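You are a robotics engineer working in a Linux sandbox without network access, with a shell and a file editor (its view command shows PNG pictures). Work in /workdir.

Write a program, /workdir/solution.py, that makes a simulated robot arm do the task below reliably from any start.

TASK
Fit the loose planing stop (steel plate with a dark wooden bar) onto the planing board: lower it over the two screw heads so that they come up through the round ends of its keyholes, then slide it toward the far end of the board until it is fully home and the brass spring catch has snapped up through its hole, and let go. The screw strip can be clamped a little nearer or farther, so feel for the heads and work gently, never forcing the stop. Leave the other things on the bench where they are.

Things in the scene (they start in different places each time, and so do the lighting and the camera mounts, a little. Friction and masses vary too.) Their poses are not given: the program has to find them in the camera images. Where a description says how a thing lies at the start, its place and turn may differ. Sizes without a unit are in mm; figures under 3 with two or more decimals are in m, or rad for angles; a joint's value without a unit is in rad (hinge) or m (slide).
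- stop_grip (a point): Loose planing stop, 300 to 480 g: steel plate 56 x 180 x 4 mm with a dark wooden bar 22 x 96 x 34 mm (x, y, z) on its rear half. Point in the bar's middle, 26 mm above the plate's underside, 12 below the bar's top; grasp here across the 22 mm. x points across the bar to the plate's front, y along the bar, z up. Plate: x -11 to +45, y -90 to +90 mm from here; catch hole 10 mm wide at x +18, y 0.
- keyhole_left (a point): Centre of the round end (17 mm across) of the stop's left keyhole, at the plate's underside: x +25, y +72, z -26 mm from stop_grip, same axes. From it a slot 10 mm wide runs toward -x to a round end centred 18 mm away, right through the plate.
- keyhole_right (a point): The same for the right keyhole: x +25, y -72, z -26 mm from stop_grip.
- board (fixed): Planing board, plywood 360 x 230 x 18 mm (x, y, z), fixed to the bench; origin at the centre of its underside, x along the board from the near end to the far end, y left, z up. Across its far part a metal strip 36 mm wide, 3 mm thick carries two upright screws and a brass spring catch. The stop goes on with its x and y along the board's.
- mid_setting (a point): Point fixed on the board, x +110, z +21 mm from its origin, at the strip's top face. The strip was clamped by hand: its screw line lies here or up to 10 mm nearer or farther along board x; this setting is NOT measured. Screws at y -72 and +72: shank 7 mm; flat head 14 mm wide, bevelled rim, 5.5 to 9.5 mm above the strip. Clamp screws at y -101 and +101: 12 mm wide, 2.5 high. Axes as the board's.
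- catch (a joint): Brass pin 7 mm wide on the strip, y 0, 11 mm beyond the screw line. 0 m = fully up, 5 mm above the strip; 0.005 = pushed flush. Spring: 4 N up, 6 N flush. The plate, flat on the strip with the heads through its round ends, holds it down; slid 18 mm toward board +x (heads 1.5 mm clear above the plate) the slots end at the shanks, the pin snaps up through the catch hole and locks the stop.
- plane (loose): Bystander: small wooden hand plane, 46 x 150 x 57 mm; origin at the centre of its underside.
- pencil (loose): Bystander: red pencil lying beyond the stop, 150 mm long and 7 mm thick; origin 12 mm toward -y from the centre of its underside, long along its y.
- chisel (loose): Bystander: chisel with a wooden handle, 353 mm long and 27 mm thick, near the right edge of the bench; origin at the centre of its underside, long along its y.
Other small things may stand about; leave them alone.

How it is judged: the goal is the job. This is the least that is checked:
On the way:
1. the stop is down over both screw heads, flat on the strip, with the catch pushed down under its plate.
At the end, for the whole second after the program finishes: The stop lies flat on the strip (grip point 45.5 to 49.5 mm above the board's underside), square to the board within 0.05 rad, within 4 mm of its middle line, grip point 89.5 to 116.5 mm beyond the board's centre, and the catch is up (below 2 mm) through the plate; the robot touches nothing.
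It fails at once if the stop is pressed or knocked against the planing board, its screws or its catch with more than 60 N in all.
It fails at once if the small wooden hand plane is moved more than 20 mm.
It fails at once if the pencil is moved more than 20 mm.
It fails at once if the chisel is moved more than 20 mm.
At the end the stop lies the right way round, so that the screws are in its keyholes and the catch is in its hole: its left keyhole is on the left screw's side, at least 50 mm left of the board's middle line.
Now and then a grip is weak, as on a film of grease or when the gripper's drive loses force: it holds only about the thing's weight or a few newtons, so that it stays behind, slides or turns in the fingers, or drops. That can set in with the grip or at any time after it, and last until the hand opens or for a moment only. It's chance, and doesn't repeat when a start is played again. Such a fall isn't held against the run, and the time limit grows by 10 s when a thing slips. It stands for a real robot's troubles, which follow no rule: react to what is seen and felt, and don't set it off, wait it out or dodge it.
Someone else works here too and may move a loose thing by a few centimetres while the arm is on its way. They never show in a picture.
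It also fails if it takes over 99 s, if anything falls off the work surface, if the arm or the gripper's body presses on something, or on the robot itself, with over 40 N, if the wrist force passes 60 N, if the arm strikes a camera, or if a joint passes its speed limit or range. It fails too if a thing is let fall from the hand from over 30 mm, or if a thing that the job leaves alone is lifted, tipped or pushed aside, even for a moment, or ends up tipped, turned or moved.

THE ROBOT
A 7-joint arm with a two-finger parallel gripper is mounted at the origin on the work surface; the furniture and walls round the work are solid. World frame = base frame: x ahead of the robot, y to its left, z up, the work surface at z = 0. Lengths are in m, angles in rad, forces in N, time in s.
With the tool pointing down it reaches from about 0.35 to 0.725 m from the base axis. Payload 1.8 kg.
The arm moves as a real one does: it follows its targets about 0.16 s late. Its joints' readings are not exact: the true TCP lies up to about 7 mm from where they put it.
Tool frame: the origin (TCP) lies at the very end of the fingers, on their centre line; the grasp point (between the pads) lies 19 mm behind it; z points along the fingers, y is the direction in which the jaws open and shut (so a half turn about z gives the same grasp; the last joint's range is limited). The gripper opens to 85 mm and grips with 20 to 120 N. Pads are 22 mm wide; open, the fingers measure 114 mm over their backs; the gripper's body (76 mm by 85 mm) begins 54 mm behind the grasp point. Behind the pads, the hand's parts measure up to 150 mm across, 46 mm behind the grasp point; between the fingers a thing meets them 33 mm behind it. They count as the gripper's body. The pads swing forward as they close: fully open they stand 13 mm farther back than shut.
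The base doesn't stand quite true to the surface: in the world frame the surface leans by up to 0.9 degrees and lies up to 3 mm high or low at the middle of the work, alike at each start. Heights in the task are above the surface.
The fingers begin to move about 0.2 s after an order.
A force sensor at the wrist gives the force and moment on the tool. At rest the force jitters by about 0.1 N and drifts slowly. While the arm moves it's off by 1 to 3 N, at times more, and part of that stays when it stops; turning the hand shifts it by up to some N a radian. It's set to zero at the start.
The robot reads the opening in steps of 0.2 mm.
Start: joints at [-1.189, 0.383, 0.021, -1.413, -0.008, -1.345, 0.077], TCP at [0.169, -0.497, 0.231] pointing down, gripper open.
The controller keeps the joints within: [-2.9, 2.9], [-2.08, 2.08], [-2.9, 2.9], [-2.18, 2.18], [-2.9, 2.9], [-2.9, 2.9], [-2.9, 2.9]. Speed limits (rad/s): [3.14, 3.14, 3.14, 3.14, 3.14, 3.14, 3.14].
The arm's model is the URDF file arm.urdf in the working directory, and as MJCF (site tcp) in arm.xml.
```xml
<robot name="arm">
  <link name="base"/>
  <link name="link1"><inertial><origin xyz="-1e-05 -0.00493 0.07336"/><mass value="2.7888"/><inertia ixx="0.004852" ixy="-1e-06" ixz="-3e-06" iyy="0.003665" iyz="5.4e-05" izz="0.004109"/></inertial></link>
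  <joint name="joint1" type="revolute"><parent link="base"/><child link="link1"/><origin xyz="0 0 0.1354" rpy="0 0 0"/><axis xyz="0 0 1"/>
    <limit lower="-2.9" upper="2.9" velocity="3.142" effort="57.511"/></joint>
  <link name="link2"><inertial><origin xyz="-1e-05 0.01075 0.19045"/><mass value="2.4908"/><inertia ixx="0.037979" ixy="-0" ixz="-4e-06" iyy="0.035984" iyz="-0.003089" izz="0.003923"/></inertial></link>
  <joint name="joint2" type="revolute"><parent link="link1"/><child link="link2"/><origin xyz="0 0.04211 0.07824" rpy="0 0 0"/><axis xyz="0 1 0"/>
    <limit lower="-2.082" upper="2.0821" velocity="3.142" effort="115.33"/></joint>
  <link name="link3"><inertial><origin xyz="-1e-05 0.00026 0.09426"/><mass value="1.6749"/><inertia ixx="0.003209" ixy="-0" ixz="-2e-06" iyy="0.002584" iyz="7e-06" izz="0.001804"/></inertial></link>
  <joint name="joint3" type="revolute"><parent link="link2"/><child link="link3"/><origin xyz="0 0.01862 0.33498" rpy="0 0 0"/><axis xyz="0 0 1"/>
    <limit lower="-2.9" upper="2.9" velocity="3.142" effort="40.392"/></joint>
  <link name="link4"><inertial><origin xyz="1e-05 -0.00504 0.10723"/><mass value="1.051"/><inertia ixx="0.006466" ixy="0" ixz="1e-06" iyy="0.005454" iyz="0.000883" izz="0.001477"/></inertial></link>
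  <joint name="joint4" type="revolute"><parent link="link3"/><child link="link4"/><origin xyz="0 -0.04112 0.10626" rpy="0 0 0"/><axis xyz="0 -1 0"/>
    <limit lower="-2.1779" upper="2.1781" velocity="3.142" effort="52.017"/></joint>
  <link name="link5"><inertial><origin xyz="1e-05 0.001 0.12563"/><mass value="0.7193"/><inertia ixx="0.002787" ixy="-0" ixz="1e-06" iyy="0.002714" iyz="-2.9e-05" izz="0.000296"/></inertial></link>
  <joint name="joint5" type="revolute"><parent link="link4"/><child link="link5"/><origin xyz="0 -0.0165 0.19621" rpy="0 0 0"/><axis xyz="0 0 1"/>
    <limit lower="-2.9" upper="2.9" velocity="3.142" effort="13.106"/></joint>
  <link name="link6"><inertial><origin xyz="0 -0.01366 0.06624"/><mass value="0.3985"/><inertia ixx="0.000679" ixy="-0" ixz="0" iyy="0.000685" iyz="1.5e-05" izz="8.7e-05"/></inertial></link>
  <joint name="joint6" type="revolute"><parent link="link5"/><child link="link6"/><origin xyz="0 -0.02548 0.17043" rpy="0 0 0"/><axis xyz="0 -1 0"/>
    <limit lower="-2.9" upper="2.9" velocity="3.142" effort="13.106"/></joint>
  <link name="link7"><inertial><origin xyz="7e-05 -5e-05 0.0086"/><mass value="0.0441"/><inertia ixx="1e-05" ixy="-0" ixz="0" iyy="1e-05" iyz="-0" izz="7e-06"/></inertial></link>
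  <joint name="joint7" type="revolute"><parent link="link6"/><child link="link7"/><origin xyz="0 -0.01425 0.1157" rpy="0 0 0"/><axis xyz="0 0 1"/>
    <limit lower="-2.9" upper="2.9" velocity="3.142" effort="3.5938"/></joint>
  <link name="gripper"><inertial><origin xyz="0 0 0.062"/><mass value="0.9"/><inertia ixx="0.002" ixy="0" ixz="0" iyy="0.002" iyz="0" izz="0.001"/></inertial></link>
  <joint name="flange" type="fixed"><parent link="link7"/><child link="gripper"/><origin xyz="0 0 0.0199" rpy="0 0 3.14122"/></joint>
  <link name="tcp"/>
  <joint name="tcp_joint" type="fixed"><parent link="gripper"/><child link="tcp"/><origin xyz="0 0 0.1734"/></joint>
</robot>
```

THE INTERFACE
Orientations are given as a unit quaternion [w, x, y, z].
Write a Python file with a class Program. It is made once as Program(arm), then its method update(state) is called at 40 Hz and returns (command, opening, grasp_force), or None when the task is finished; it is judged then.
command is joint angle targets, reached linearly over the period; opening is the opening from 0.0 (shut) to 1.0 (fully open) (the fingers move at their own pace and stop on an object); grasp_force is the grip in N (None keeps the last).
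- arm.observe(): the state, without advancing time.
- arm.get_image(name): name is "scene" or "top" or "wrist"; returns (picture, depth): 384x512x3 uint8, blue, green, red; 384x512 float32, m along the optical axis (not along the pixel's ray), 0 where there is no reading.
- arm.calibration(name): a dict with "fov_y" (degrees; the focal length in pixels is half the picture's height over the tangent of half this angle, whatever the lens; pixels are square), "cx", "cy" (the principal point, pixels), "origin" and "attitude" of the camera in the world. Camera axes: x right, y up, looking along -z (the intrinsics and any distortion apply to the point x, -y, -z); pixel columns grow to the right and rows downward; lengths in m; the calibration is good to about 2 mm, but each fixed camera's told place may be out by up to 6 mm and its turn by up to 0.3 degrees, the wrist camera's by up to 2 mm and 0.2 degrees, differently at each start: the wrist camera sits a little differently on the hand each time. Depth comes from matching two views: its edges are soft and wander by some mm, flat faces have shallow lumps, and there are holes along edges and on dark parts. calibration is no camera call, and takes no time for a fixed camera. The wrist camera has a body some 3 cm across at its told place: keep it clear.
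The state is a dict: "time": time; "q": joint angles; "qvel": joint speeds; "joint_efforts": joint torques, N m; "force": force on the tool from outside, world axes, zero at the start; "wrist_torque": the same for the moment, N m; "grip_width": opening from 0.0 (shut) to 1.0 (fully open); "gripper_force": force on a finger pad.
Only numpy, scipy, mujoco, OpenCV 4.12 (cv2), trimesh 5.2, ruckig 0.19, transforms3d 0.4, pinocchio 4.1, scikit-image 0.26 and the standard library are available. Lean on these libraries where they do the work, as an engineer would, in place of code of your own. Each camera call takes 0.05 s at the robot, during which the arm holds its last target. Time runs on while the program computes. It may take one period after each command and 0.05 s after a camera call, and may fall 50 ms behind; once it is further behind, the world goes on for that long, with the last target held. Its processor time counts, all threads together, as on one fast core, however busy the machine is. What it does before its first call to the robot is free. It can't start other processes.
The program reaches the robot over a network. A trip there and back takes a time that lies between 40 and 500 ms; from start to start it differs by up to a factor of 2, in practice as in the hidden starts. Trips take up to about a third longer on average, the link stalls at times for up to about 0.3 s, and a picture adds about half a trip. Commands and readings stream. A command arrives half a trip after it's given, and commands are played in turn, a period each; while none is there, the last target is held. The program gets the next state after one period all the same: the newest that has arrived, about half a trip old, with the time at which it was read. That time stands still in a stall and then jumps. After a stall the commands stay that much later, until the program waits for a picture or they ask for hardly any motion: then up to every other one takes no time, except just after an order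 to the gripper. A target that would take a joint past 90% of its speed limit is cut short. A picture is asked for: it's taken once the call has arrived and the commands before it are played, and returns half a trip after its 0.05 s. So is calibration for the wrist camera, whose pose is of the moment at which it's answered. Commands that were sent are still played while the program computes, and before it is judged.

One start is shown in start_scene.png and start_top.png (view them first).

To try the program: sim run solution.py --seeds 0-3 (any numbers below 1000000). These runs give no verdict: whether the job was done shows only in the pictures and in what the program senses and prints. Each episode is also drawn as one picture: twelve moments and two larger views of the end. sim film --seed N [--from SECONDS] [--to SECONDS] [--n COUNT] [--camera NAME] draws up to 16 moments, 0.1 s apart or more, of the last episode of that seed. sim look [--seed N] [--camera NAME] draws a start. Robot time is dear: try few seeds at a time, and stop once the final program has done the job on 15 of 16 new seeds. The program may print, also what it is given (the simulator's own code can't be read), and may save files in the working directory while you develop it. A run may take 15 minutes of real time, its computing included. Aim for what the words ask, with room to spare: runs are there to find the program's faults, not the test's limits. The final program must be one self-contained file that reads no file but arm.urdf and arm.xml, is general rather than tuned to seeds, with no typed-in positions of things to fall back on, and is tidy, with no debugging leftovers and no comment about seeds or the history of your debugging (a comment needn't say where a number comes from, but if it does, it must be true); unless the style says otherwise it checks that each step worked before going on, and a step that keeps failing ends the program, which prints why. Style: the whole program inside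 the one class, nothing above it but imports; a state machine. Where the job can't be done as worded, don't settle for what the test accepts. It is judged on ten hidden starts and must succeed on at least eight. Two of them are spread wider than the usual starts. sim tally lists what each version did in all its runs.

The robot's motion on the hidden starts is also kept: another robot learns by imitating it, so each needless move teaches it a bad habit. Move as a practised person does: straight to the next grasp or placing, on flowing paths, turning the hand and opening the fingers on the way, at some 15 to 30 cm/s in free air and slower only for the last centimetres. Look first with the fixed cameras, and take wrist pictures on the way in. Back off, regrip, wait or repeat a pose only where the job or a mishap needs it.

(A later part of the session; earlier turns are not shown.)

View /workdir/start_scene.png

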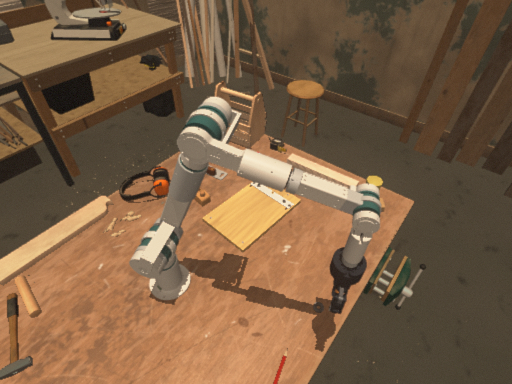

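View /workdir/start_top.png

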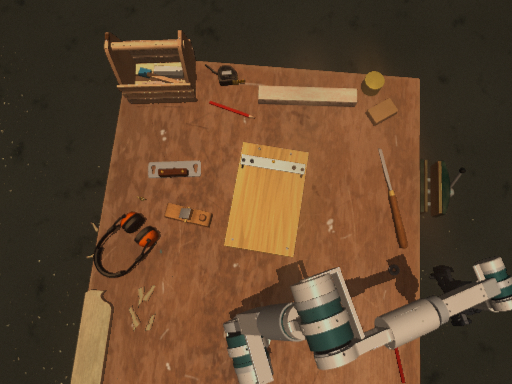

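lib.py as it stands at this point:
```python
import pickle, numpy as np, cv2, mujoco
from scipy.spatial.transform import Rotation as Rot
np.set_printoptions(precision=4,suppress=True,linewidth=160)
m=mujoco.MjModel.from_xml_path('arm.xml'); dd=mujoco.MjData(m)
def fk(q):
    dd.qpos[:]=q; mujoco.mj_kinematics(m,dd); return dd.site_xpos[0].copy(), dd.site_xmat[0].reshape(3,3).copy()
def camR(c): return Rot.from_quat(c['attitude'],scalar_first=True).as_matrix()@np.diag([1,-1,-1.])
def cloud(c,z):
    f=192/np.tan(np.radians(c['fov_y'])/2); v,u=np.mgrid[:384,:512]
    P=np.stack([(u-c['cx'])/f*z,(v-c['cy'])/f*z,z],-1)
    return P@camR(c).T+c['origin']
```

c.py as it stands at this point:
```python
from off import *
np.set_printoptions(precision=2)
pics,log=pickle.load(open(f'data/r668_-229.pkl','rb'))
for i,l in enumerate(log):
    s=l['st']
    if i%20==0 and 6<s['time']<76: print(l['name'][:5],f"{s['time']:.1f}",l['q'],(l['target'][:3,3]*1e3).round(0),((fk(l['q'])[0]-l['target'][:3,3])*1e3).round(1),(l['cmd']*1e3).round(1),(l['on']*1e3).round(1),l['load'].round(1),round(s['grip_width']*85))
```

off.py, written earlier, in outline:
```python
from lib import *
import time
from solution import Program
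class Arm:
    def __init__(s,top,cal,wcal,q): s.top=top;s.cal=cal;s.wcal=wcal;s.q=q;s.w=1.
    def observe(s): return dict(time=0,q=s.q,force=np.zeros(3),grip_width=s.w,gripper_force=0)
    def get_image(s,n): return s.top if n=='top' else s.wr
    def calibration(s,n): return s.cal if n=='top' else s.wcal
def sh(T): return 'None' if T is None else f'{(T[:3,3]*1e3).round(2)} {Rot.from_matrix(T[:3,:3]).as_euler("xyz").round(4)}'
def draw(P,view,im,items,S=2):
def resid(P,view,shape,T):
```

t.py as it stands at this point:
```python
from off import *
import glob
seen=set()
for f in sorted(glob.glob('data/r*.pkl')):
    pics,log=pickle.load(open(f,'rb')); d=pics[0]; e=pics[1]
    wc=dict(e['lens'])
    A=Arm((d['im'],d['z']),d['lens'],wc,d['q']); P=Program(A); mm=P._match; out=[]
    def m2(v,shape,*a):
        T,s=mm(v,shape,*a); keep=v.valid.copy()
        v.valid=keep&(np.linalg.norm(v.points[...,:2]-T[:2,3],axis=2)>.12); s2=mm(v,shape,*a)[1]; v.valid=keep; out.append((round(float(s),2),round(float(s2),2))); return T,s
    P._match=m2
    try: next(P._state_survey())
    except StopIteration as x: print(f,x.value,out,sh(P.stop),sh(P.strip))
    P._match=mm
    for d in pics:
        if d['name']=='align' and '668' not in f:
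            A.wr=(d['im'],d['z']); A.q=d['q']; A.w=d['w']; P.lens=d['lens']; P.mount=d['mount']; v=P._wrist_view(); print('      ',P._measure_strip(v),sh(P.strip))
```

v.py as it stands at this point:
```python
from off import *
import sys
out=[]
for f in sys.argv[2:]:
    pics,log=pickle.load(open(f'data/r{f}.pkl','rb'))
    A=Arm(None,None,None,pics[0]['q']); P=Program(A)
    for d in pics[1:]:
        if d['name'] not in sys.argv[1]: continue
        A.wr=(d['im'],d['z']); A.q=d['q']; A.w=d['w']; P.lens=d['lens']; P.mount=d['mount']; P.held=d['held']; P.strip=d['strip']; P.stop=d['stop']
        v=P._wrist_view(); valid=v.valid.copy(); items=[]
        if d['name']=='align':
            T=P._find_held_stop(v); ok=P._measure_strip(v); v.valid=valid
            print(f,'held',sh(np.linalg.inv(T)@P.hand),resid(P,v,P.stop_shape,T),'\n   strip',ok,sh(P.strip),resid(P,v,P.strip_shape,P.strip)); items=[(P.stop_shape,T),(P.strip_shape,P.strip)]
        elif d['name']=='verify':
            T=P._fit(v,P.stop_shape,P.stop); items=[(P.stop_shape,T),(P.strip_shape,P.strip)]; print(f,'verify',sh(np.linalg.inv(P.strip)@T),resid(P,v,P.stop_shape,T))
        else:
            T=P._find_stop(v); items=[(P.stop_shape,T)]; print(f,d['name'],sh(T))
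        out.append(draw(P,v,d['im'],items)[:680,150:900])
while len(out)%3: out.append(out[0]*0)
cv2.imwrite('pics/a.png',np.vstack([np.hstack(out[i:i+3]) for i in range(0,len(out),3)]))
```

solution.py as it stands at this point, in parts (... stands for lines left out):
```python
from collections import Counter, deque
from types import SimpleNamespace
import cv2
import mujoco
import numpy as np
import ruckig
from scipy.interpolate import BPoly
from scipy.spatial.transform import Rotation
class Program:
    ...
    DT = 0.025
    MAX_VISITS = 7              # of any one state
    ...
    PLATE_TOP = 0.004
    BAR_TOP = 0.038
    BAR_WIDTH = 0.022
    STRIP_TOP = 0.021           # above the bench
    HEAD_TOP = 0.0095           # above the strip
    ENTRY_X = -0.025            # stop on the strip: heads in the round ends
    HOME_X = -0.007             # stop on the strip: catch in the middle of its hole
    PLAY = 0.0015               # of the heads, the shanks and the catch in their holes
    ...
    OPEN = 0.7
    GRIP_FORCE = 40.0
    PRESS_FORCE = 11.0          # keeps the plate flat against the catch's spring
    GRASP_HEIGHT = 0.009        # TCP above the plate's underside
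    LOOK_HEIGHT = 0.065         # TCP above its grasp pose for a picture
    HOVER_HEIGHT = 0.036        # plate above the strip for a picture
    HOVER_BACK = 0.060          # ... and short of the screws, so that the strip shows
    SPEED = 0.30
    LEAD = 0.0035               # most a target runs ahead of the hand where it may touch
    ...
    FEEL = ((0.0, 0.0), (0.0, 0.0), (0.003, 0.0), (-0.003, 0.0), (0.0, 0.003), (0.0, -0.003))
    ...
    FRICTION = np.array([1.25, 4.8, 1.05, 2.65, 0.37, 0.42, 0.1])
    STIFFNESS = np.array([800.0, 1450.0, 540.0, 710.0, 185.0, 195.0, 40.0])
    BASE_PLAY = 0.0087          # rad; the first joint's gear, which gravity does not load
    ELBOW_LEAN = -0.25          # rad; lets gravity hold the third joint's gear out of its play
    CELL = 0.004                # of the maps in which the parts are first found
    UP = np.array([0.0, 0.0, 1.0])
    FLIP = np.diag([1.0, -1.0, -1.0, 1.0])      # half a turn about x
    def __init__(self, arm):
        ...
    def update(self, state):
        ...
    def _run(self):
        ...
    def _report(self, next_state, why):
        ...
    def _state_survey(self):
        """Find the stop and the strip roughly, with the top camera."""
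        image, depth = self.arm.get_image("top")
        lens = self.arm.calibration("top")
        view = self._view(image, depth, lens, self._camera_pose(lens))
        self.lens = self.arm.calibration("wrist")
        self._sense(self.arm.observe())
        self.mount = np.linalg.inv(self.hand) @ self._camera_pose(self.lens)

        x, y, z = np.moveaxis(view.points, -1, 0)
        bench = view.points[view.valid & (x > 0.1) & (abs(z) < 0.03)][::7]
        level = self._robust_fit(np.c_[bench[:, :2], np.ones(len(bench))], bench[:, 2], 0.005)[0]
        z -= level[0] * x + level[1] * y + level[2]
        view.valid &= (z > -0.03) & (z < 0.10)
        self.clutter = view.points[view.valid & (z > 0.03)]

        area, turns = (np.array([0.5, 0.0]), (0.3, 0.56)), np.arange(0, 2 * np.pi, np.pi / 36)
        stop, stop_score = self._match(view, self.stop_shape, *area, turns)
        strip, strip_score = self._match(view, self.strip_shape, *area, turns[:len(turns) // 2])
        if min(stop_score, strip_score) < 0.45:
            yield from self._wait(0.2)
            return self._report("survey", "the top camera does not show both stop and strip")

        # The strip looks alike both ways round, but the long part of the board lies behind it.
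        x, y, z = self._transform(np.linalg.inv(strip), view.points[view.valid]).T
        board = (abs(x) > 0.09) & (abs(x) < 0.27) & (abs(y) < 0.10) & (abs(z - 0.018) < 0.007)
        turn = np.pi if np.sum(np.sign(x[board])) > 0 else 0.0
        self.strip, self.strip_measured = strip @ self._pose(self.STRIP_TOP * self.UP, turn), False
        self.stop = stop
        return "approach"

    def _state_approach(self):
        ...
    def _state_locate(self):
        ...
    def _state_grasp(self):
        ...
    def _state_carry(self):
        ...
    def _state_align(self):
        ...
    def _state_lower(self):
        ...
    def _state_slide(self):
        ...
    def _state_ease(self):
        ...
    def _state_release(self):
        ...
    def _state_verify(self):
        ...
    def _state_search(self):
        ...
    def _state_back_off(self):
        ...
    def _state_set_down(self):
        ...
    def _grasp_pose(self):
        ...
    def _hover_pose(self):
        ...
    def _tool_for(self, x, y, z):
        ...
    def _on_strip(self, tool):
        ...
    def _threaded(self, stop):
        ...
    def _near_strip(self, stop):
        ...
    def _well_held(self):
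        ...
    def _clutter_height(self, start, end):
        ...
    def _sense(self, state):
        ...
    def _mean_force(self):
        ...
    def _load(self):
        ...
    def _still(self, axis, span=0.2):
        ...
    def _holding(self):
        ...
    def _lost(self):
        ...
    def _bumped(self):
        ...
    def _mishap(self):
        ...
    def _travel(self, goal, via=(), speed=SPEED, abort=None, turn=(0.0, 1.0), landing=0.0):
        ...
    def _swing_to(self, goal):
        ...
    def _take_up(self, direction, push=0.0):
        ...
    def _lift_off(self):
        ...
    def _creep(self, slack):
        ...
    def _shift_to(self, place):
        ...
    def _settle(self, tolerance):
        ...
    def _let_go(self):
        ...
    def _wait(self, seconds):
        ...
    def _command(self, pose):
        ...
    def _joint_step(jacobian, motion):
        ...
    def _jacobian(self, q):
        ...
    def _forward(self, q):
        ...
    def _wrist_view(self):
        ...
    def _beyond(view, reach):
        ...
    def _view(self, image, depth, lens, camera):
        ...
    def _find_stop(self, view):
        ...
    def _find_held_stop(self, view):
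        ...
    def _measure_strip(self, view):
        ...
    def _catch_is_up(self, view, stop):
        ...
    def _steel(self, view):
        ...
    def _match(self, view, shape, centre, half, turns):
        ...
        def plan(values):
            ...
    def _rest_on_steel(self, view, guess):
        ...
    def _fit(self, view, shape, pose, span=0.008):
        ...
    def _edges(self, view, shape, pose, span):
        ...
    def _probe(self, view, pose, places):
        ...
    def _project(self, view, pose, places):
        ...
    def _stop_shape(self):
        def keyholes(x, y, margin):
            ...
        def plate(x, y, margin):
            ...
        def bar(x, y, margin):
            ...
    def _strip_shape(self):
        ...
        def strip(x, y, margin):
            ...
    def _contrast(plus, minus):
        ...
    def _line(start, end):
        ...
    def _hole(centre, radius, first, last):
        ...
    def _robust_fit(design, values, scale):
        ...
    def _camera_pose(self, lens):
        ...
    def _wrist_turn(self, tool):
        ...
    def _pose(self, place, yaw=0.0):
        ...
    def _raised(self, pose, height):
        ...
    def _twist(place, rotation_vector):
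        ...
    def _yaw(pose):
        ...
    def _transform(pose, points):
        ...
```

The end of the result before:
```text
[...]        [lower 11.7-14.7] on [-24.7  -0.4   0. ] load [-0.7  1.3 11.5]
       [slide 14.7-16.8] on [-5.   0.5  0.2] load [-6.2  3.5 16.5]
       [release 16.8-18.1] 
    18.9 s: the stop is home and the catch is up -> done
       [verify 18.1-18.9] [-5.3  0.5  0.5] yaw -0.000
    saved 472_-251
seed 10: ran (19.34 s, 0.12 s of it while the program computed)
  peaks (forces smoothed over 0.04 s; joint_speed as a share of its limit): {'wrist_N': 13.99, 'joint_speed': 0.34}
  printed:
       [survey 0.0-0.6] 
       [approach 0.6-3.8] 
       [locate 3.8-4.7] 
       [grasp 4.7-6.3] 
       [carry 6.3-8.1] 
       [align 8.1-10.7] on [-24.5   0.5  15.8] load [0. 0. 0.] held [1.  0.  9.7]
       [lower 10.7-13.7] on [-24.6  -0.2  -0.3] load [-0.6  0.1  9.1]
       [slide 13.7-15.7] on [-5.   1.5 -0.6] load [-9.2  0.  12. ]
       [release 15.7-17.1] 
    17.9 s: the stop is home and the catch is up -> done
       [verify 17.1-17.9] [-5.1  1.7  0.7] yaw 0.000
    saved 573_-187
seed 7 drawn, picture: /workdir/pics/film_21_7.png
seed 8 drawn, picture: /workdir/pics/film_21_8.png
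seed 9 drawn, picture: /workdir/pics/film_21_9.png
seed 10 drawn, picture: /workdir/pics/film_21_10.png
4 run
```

```bash
cd /workdir; sed -i 's/strip_score) < 0.45/strip_score) < 0.55/' solution.py; cat > c.py <<'E'
from lib import *
for f,t in (('550_-44',3.9),('472_-251',3.6),('596_-258',3.3),('572_-139',3.8)):
    pics,log=pickle.load(open(f'data/r{f}.pkl','rb')); l=min(log,key=lambda l:abs(l['st']['time']-t)); print(f,l['hand'][:3,3]-pics[1]['stop'][:3,3])
E
python c.py
cat > inj.txt <<'E'

Dbg = Program
class Program(Dbg):
    fired = False; until = -1
    def _grasp_pose(s):
        g = super()._grasp_pose()
        return g
    def _state_grasp(s):
        if MODE in ('tilt','slid') and not s.fired:
            s.fired=True; true=s.stop.copy()
            s.stop = s.stop @ (s._twist([0,0,.004],[.22,0,0]) if MODE=='tilt' else s._twist([0,.006,.008],[.07,0,0]))
        return (yield from super()._state_grasp())
    def _measure_strip(s,v):
        ok=super()._measure_strip(v)
        if MODE=='miss' and not s.fired: s.fired=True; s.strip=s.strip@s._pose([.005,0,0])
        return ok
    def update(s,st):
        r=super().update(st)
        if r is None or s.held is None: return r
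        on=s._on_strip(s.target)
        if not s.fired and ((MODE=='edge' and s.name=='carry' and abs(on[1])<.19) or (MODE=='heads' and s.name=='align' and on[0]>-.045) or (MODE=='entry' and s.name=='lower' and on[2]<.002)):
            s.fired=True; s.until=len(s.log)+(8 if MODE!='entry' else 14)
        if len(s.log)<s.until: return r[0],.5,r[2]
        return r
E
for m in edge heads entry miss tilt slid; do (cat solution.py wrap.txt; echo "MODE='$m'"; cat inj.txt) > inj_$m.py; done
sim run inj_edge.py --seeds 11; sim run inj_heads.py --seeds 12; sim run inj_entry.py --seeds 13;  sim run inj_miss.py --seeds 14; sim run inj_tilt.py --seeds 15; sim run inj_slid.py --seeds 16
```

```text
550_-44 [-0.0155 -0.1276  0.1524]
472_-251 [-0.0026 -0.1263  0.1574]
596_-258 [-0.0299 -0.2446  0.1867]
572_-139 [-0.0062 -0.1161  0.1506]
seed 11: ran (25.89 s, 0.24 s of it while the program computed)
  peaks (forces smoothed over 0.04 s; joint_speed as a share of its limit): {'wrist_N': 18.04, 'joint_speed': 0.39}
  printed:
       [survey 0.0-0.6] 
       [approach 0.6-4.0] 
       [locate 4.0-4.8] 
       [grasp 4.8-6.6] 
    8.1 s: the stop met something on the way -> back_off
       [carry 6.6-8.1] 
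    8.2 s: the stop did not come up with the hand -> search
       [back_off 8.1-8.2] 
       [search 8.2-9.8] 
       [grasp 9.8-9.8] 
       [approach 9.8-10.8] 
       [locate 10.8-11.5] 
       [grasp 11.5-13.3] 
       [carry 13.3-14.5] 
       [align 14.5-17.2] on [-25.2   1.2  15.7] load [0. 0. 0.] held [-1.5 -0.3  8.8]
       [lower 17.2-20.2] on [-24.4  -0.2  -0.2] load [-0.9  1.   9.5]
       [slide 20.2-22.3] on [-5.4  0.3 -0.2] load [-9.4  1.  17.6]
       [release 22.3-23.7] 
    24.5 s: the stop is home and the catch is up -> done
       [verify 23.7-24.5] [-5.5  0.1  0.2] yaw -0.000
    saved 539_-107
seed 11 drawn, picture: /workdir/pics/film_22_11.png
1 run
seed 12: ran (19.99 s, 0.16 s of it while the program computed)
  peaks (forces smoothed over 0.04 s; joint_speed as a share of its limit): {'wrist_N': 21.26, 'joint_speed': 0.27}
  printed:
       [survey 0.0-0.4] 
       [approach 0.4-3.6] 
       [locate 3.6-4.2] 
       [grasp 4.2-5.8] 
       [carry 5.8-7.6] 
    9.8 s: the stop slipped out of the fingers -> search
       [align 7.6-9.8] on [-28.8   0.9  21.3] load [ 0.1 -0.5  4.1] held [-0.9 -1.2  8.6]
       [search 9.8-11.2] 
       [grasp 11.2-14.7] 
       [lower 14.7-14.9] on [-23.1   0.5   0.4] load [-0.6  0.2  8.6]
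       [slide 14.9-16.8] on [-6.5 -0.6  0.5] load [-10.5   2.1  18.6]
       [release 16.8-18.1] 
    18.6 s: the stop is home and the catch is up -> done
       [verify 18.1-18.6] [-5.5  0.4  0.7] yaw -0.001
    saved 514_-227
seed 12 drawn, picture: /workdir/pics/film_23_12.png
1 run
seed 13: ran (25.47 s, 0.26 s of it while the program computed)
  peaks (forces smoothed over 0.04 s; joint_speed as a share of its limit): {'wrist_N': 23.41, 'joint_speed': 0.26}; upsets: ['stop was moved 32 mm at 3.6 s']
  printed:
       [survey 0.0-0.5] 
       [approach 0.5-4.4] 
       [locate 4.4-5.0] 
       [grasp 5.0-7.0] 
       [carry 7.0-9.3] 
       [align 9.3-11.7] on [-24.4   0.9  15.4] load [0. 0. 0.] held [-1.6  0.   9.2]
    13.9 s: the stop slipped out of the fingers -> search
       [lower 11.7-13.9] on [-25.1   0.9   1.6] load [-0.5 -0.   3.8]
       [search 13.9-15.6] 
       [grasp 15.6-19.3] 
       [lower 19.3-19.8] on [-21.8   1.3   0.4] load [-1.9  0.3  8.8]
       [slide 19.8-21.8] on [-7.   1.1  0.5] load [-13.7   1.1  17.1]
       [release 21.8-23.1] 
    24.0 s: the stop is home and the catch is up -> done
       [verify 23.1-24.0] [-5.3  0.5  0.5] yaw -0.000
    saved 667_-139
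seed 13 drawn, picture: /workdir/pics/film_24_13.png
1 run
seed 14: ran (25.18 s, 0.14 s of it while the program computed)
  peaks (forces smoothed over 0.04 s; joint_speed as a share of its limit): {'wrist_N': 17.5, 'joint_speed': 0.25}
  printed:
       [survey 0.0-0.4] 
       [approach 0.4-4.2] 
       [locate 4.2-4.8] 
       [grasp 4.8-6.5] 
       [carry 6.5-9.1] 
       [align 9.1-11.5] on [-24.5  -0.3  14.9] load [0. 0. 0.] held [-0.9 -0.   9.5]
    12.8 s: the plate rests 8.9 mm too high -> back_off
       [lower 11.5-12.8] on [-24.6  -0.2   8.9] load [-1.4  1.5  8.7]
       [back_off 12.8-14.5] 
       [align 14.5-17.0] on [-24.3   1.   14.9] load [0. 0. 0.] held [-0.8 -0.   9.6]
       [lower 17.0-19.9] on [-24.2   0.2  -0.2] load [-1.6  1.3  9.7]
       [slide 19.9-21.9] on [-4.8  0.6  0. ] load [-7.2  3.6 15.8]
       [release 21.9-23.2] 
    23.8 s: the stop is home and the catch is up -> done
       [verify 23.2-23.8] [-4.8  0.9  0.7] yaw 0.002
    saved 518_-241
seed 14 drawn, picture: /workdir/pics/film_25_14.png
1 run
seed 15: ran (26.56 s, 0.23 s of it while the program computed)
  peaks (forces smoothed over 0.04 s; joint_speed as a share of its limit): {'wrist_N': 16.37, 'joint_speed': 0.32}
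  printed:
       [survey 0.0-0.5] 
       [approach 0.5-3.9] 
       [locate 3.9-4.5] 
       [grasp 4.5-6.2] 
       [carry 6.2-8.2] 
    9.3 s: the stop has shifted too far in the fingers -> set_down
       [align 8.2-9.3] on [-85.4   6.1  31.7] load [-0.1 -0.3 -3. ] held [ 0.7 -2.9 13.1]
       [set_down 9.3-11.0] 
       [search 11.0-13.1] 
       [grasp 13.1-15.3] 
       [carry 15.3-15.9] 
       [align 15.9-18.2] on [-24.3   0.2  15.2] load [0. 0. 0.] held [ 0.8 -0.6  9.2]
       [lower 18.2-21.0] on [-24.3  -0.1  -0.2] load [-0.4  1.4 10.1]
       [slide 21.0-23.1] on [-5.6  0.8 -0. ] load [-9.   1.9 17.1]
       [release 23.1-24.4] 
    25.1 s: the stop is home and the catch is up -> done
       [verify 24.4-25.1] [-6.   0.3  0.1] yaw -0.000
    saved 523_-239
seed 15 drawn, picture: /workdir/pics/film_26_15.png
1 run
seed 16: ran (19.57 s, 0.13 s of it while the program computed)
  peaks (forces smoothed over 0.04 s; joint_speed as a share of its limit): {'wrist_N': 12.25, 'joint_speed': 0.31}; upsets: ['stop was moved 20 mm at 3.4 s']
  printed:
       [survey 0.0-0.4] 
       [approach 0.4-4.2] 
       [locate 4.2-4.8] 
       [grasp 4.8-6.4] 
       [carry 6.4-9.1] 
       [align 9.1-11.5] on [-25.4  -1.9  14.4] load [0. 0. 0.] held [-0.3  5.6 17.6]
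       [lower 11.5-14.2] on [-24.7  -0.   -0.1] load [-0.6  0.3  9.5]
       [slide 14.2-16.3] on [-5.2  0.6  0. ] load [-6.6  2.  14. ]
       [release 16.3-17.6] 
    18.2 s: the stop is home and the catch is up -> done
       [verify 17.6-18.2] [-5.   1.1  0.5] yaw 0.002
    saved 601_-306
seed 16 drawn, picture: /workdir/pics/film_27_16.png
1 run
```

```bash
cd /workdir; cat > t.py <<'E'
from off import *
import glob
np.set_printoptions(precision=2)
for f in sorted(glob.glob('data/r*.pkl')):
    if '668' in f: continue
    pics,log=pickle.load(open(f,'rb')); A=Arm(None,None,None,pics[0]['q']); P=Program(A)
    c=np.array([l['target'][:3,3] for l in log if l['name']=='carry'])[:70]; print(f,'carry z',c[:,2].max().round(3),'acc',(np.linalg.norm(np.diff(c,2,axis=0),axis=1).max()*1600).round(1))
    for d in pics[1:]:
        A.wr=(d['im'],d['z']); A.q=d['q']; A.w=d['w']; P.lens=d['lens']; P.mount=d['mount']; P.held=d['held']; P.strip=d['strip']; P.stop=d['stop']
        v=P._wrist_view(); sc=[]; mm=Program._match
        def m2(*a):
            r=mm(P,*a); sc.append(round(float(r[1]),2)); return r
        P._match=m2; x=''
        if d['name']=='align':
            P._measure_strip(v); T=P.strip; shp=P.strip_shape; F=shp.faces[shp.faces[:,2]==0]
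        else:
            T=P._find_stop(v); shp=P.stop_shape; F=shp.faces
            if T is None: print('   ',d['name'],'NONE',sc); continue
            if d['name']=='verify':
                l=P._transform(np.linalg.inv(T),v.points[v.valid]); g=v.grey[v.valid]; r=np.hypot(l[:,0]-.018,l[:,1]); ar=(r>.007)&(r<.014)&(l[:,0]>.018); br=(r<.005)&(g<np.median(g[ar])-.2)
                x=f"x {(np.linalg.inv(P.strip)@T)[0,3]*1e3:.1f} brass {br.sum()} dz {(np.median(l[br,2])-np.median(l[ar,2]))*1e3 if br.any() else 0:.1f} {P._catch_is_up(v,T)}"
        px=P._project(v,T,F).round().astype(int); px=px[(px>=0).all(1)&(px<[512,384]).all(1)]; px=px[v.valid[px[:,1],px[:,0]]]
        print('   ',d['name'],sc,'wood',np.percentile(v.grey[v.valid],[10,50,75]),'steel',np.percentile(v.grey[px[:,1],px[:,0]],[10,50,90]),x)
E
python t.py 2>&1
```

View /workdir/pics/film_22_11.png

```text
data/r472_-251.pkl carry z 0.1 acc 2.0
    locate [0.77] wood [0.43 0.51 0.54] steel [0.82 0.9  0.91] 
    align [0.47] wood [0.43 0.52 0.57] steel [0.96 0.97 0.97] 
    verify [0.75] wood [0.42 0.49 0.52] steel [0.84 0.85 0.89] x -5.3 brass 91 dz -0.3 True
data/r514_-227.pkl carry z 0.066 acc 2.0
    locate [0.79] wood [0.48 0.52 0.56] steel [0.86 0.95 0.98] 
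    align [0.51] wood [0.46 0.52 0.55] steel [0.99 1.   1.  ] 
    search [0.7] wood [0.46 0.52 0.55] steel [0.85 0.93 0.98] 
    verify [0.74] wood [0.46 0.52 0.56] steel [0.85 0.92 0.98] x -5.5 brass 91 dz -1.0 True
data/r518_-241.pkl carry z 0.085 acc 1.9
    locate [0.78] wood [0.48 0.52 0.56] steel [0.8  0.82 0.91] 
    align [0.5] wood [0.45 0.48 0.49] steel [0.78 0.79 0.85] 
    align [0.47] wood [0.45 0.48 0.49] steel [0.79 0.81 0.86] 
    verify [0.74] wood [0.44 0.47 0.48] steel [0.75 0.81 0.83] x -4.8 brass 71 dz -0.4 True
data/r523_-239.pkl carry z 0.097 acc 2.1
    locate [0.78] wood [0.46 0.51 0.55] steel [0.82 0.96 0.99] 
    align [0.52] wood [0.46 0.55 0.59] steel [0.97 0.98 0.99] 
    search [0.81] wood [0.45 0.49 0.55] steel [0.78 0.96 1.  ] 
    align [0.52] wood [0.47 0.55 0.59] steel [0.97 0.98 1.  ] 
    verify [0.76] wood [0.46 0.52 0.56] steel [0.79 0.94 0.99] x -6.0 brass 86 dz -0.4 True
data/r539_-107.pkl carry z 0.089 acc 232.4
    locate [0.78] wood [0.46 0.5  0.53] steel [0.87 0.89 0.9 ] 
    search [0.79] wood [0.44 0.47 0.49] steel [0.84 0.86 0.87] 
    locate [0.8] wood [0.43 0.49 0.52] steel [0.85 0.88 0.9 ] 
    align [0.54] wood [0.45 0.48 0.5 ] steel [0.82 0.83 0.83] 
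    verify [0.74] wood [0.45 0.48 0.5 ] steel [0.82 0.83 0.84] x -5.5 brass 84 dz -0.3 True
data/r542_-206.pkl carry z 0.066 acc 1.8
    locate [0.78] wood [0.51 0.54 0.56] steel [0.84 0.92 0.93] 
    align [0.56] wood [0.46 0.53 0.55] steel [0.9  0.91 0.92] 
    verify [0.72] wood [0.45 0.52 0.54] steel [0.81 0.85 0.88] x -5.7 brass 123 dz -0.5 True
data/r550_-44.pkl carry z 0.066 acc 1.9
    locate [0.79] wood [0.45 0.49 0.53] steel [0.8  0.92 0.97] 
    align [0.52] wood [0.42 0.59 0.63] steel [1. 1. 1.] 
    verify [0.75] wood [0.41 0.5  0.59] steel [0.77 0.8  0.96] x -5.4 brass 94 dz -0.4 True
data/r567_-214.pkl carry z 0.066 acc 1.8
    locate [0.8] wood [0.47 0.52 0.54] steel [0.84 0.94 0.98] 
    align [0.53] wood [0.45 0.55 0.61] steel [1.02 1.03 1.03] 
    verify [0.73] wood [0.44 0.52 0.59] steel [0.82 0.9  0.99] x -6.1 brass 94 dz 0.1 True
data/r572_-139.pkl carry z 0.066 acc 2.0
    locate [0.76] wood [0.48 0.51 0.53] steel [0.78 0.84 0.85] 
    align [0.46] wood [0.44 0.46 0.48] steel [0.83 0.84 0.84] 
    verify [0.75] wood [0.44 0.47 0.49] steel [0.76 0.81 0.82] x -5.9 brass 88 dz -0.4 True
data/r573_-187.pkl carry z 0.091 acc 2.2
    locate [0.81] wood [0.41 0.49 0.51] steel [0.8  0.86 0.89] 
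    align [0.5] wood [0.44 0.48 0.5 ] steel [0.85 0.87 0.88] 
    verify [0.76] wood [0.41 0.45 0.47] steel [0.77 0.81 0.83] x -5.1 brass 104 dz -0.6 True
data/r575_-107.pkl carry z 0.065 acc 279.8
    locate [0.78] wood [0.47 0.5  0.54] steel [0.77 0.87 0.89] 
    search [0.81] wood [0.46 0.5  0.52] steel [0.85 0.86 0.87] 
    align [0.48] wood [0.43 0.54 0.58] steel [0.84 0.85 0.86] 
    verify [0.73] wood [0.42 0.48 0.51] steel [0.72 0.79 0.8 ] x -19.5 brass 0 dz 0.0 False
    verify [0.72] wood [0.41 0.49 0.53] steel [0.71 0.79 0.8 ] x -12.7 brass 42 dz -4.7 False
    verify [0.72] wood [0.41 0.49 0.53] steel [0.69 0.79 0.8 ] x -7.3 brass 69 dz 0.6 True
data/r576_-106.pkl carry z 0.066 acc 1.9
    locate [0.79] wood [0.47 0.5  0.54] steel [0.78 0.88 0.89] 
    align [0.49] wood [0.43 0.54 0.58] steel [0.84 0.85 0.85] 
    verify [0.74] wood [0.42 0.49 0.51] steel [0.71 0.79 0.8 ] x -5.3 brass 97 dz -0.8 True
data/r576_-107.pkl carry z 0.066 acc 1.9
    locate [0.79] wood [0.47 0.5  0.54] steel [0.77 0.88 0.89] 
    align [0.47] wood [0.43 0.53 0.57] steel [0.83 0.85 0.85] 
    verify [0.74] wood [0.42 0.48 0.51] steel [0.71 0.79 0.8 ] x -17.8 brass 0 dz 0.0 False
    verify [0.74] wood [0.42 0.49 0.51] steel [0.71 0.79 0.8 ] x -6.1 brass 98 dz -0.6 True
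data/r576_-277.pkl carry z 0.066 acc 1.9
    locate [0.8] wood [0.46 0.52 0.56] steel [0.81 0.9  0.92] 
    align [0.54] wood [0.45 0.58 0.63] steel [0.96 0.98 1.02] 
    verify [0.75] wood [0.44 0.52 0.58] steel [0.79 0.85 0.88] x -5.7 brass 93 dz -0.5 True
data/r596_-258.pkl carry z 0.066 acc 1.9
    locate [0.8] wood [0.45 0.56 0.61] steel [0.79 0.82 0.96] 
    align [0.49] wood [0.46 0.61 0.64] steel [0.87 0.9  0.91] 
    verify [0.69] wood [0.46 0.55 0.62] steel [0.77 0.79 0.84] x -6.7 brass 83 dz -0.4 True
data/r596_-259.pkl carry z 0.066 acc 1.9
    locate [0.79] wood [0.45 0.57 0.61] steel [0.79 0.81 0.96] 
    align [0.49] wood [0.46 0.61 0.64] steel [0.81 0.9  0.91] 
    verify [0.68] wood [0.45 0.56 0.61] steel [0.76 0.79 0.84] x -18.3 brass 0 dz 0.0 False
    verify [0.69] wood [0.46 0.56 0.62] steel [0.76 0.79 0.84] x -5.7 brass 79 dz -0.5 True
data/r601_-306.pkl carry z 0.109 acc 1.9
    locate [0.74] wood [0.47 0.51 0.55] steel [0.84 0.91 0.93] 
    align [0.51] wood [0.43 0.53 0.58] steel [0.91 0.94 0.95] 
    verify [0.73] wood [0.42 0.5  0.53] steel [0.75 0.83 0.88] x -5.0 brass 89 dz -0.6 True
data/r658_-215.pkl carry z 0.113 acc 1.8
    locate [0.79] wood [0.47 0.57 0.62] steel [0.81 0.94 0.96] 
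    align [0.5] wood [0.46 0.62 0.65] steel [0.96 0.97 0.98] 
    verify [0.67] wood [0.44 0.57 0.61] steel [0.76 0.81 0.87] x -5.9 brass 94 dz -0.2 True
data/r664_-232.pkl carry z 0.095 acc 2.0
    locate [0.82] wood [0.46 0.53 0.57] steel [0.79 0.83 0.91] 
    align [0.5] wood [0.43 0.52 0.58] steel [0.94 0.96 0.97] 
    verify [0.73] wood [0.43 0.51 0.61] steel [0.76 0.81 0.83] x -5.4 brass 85 dz -0.5 True
data/r667_-139.pkl carry z 0.1 acc 2.0
    locate [0.76] wood [0.51 0.56 0.61] steel [0.85 0.93 0.95] 
    align [0.48] wood [0.44 0.5  0.53] steel [0.87 0.93 0.93] 
    search [0.72] wood [0.45 0.51 0.55] steel [0.81 0.83 0.92] 
    verify [0.73] wood [0.45 0.52 0.56] steel [0.82 0.84 0.92] x -5.3 brass 77 dz 0.1 True
```

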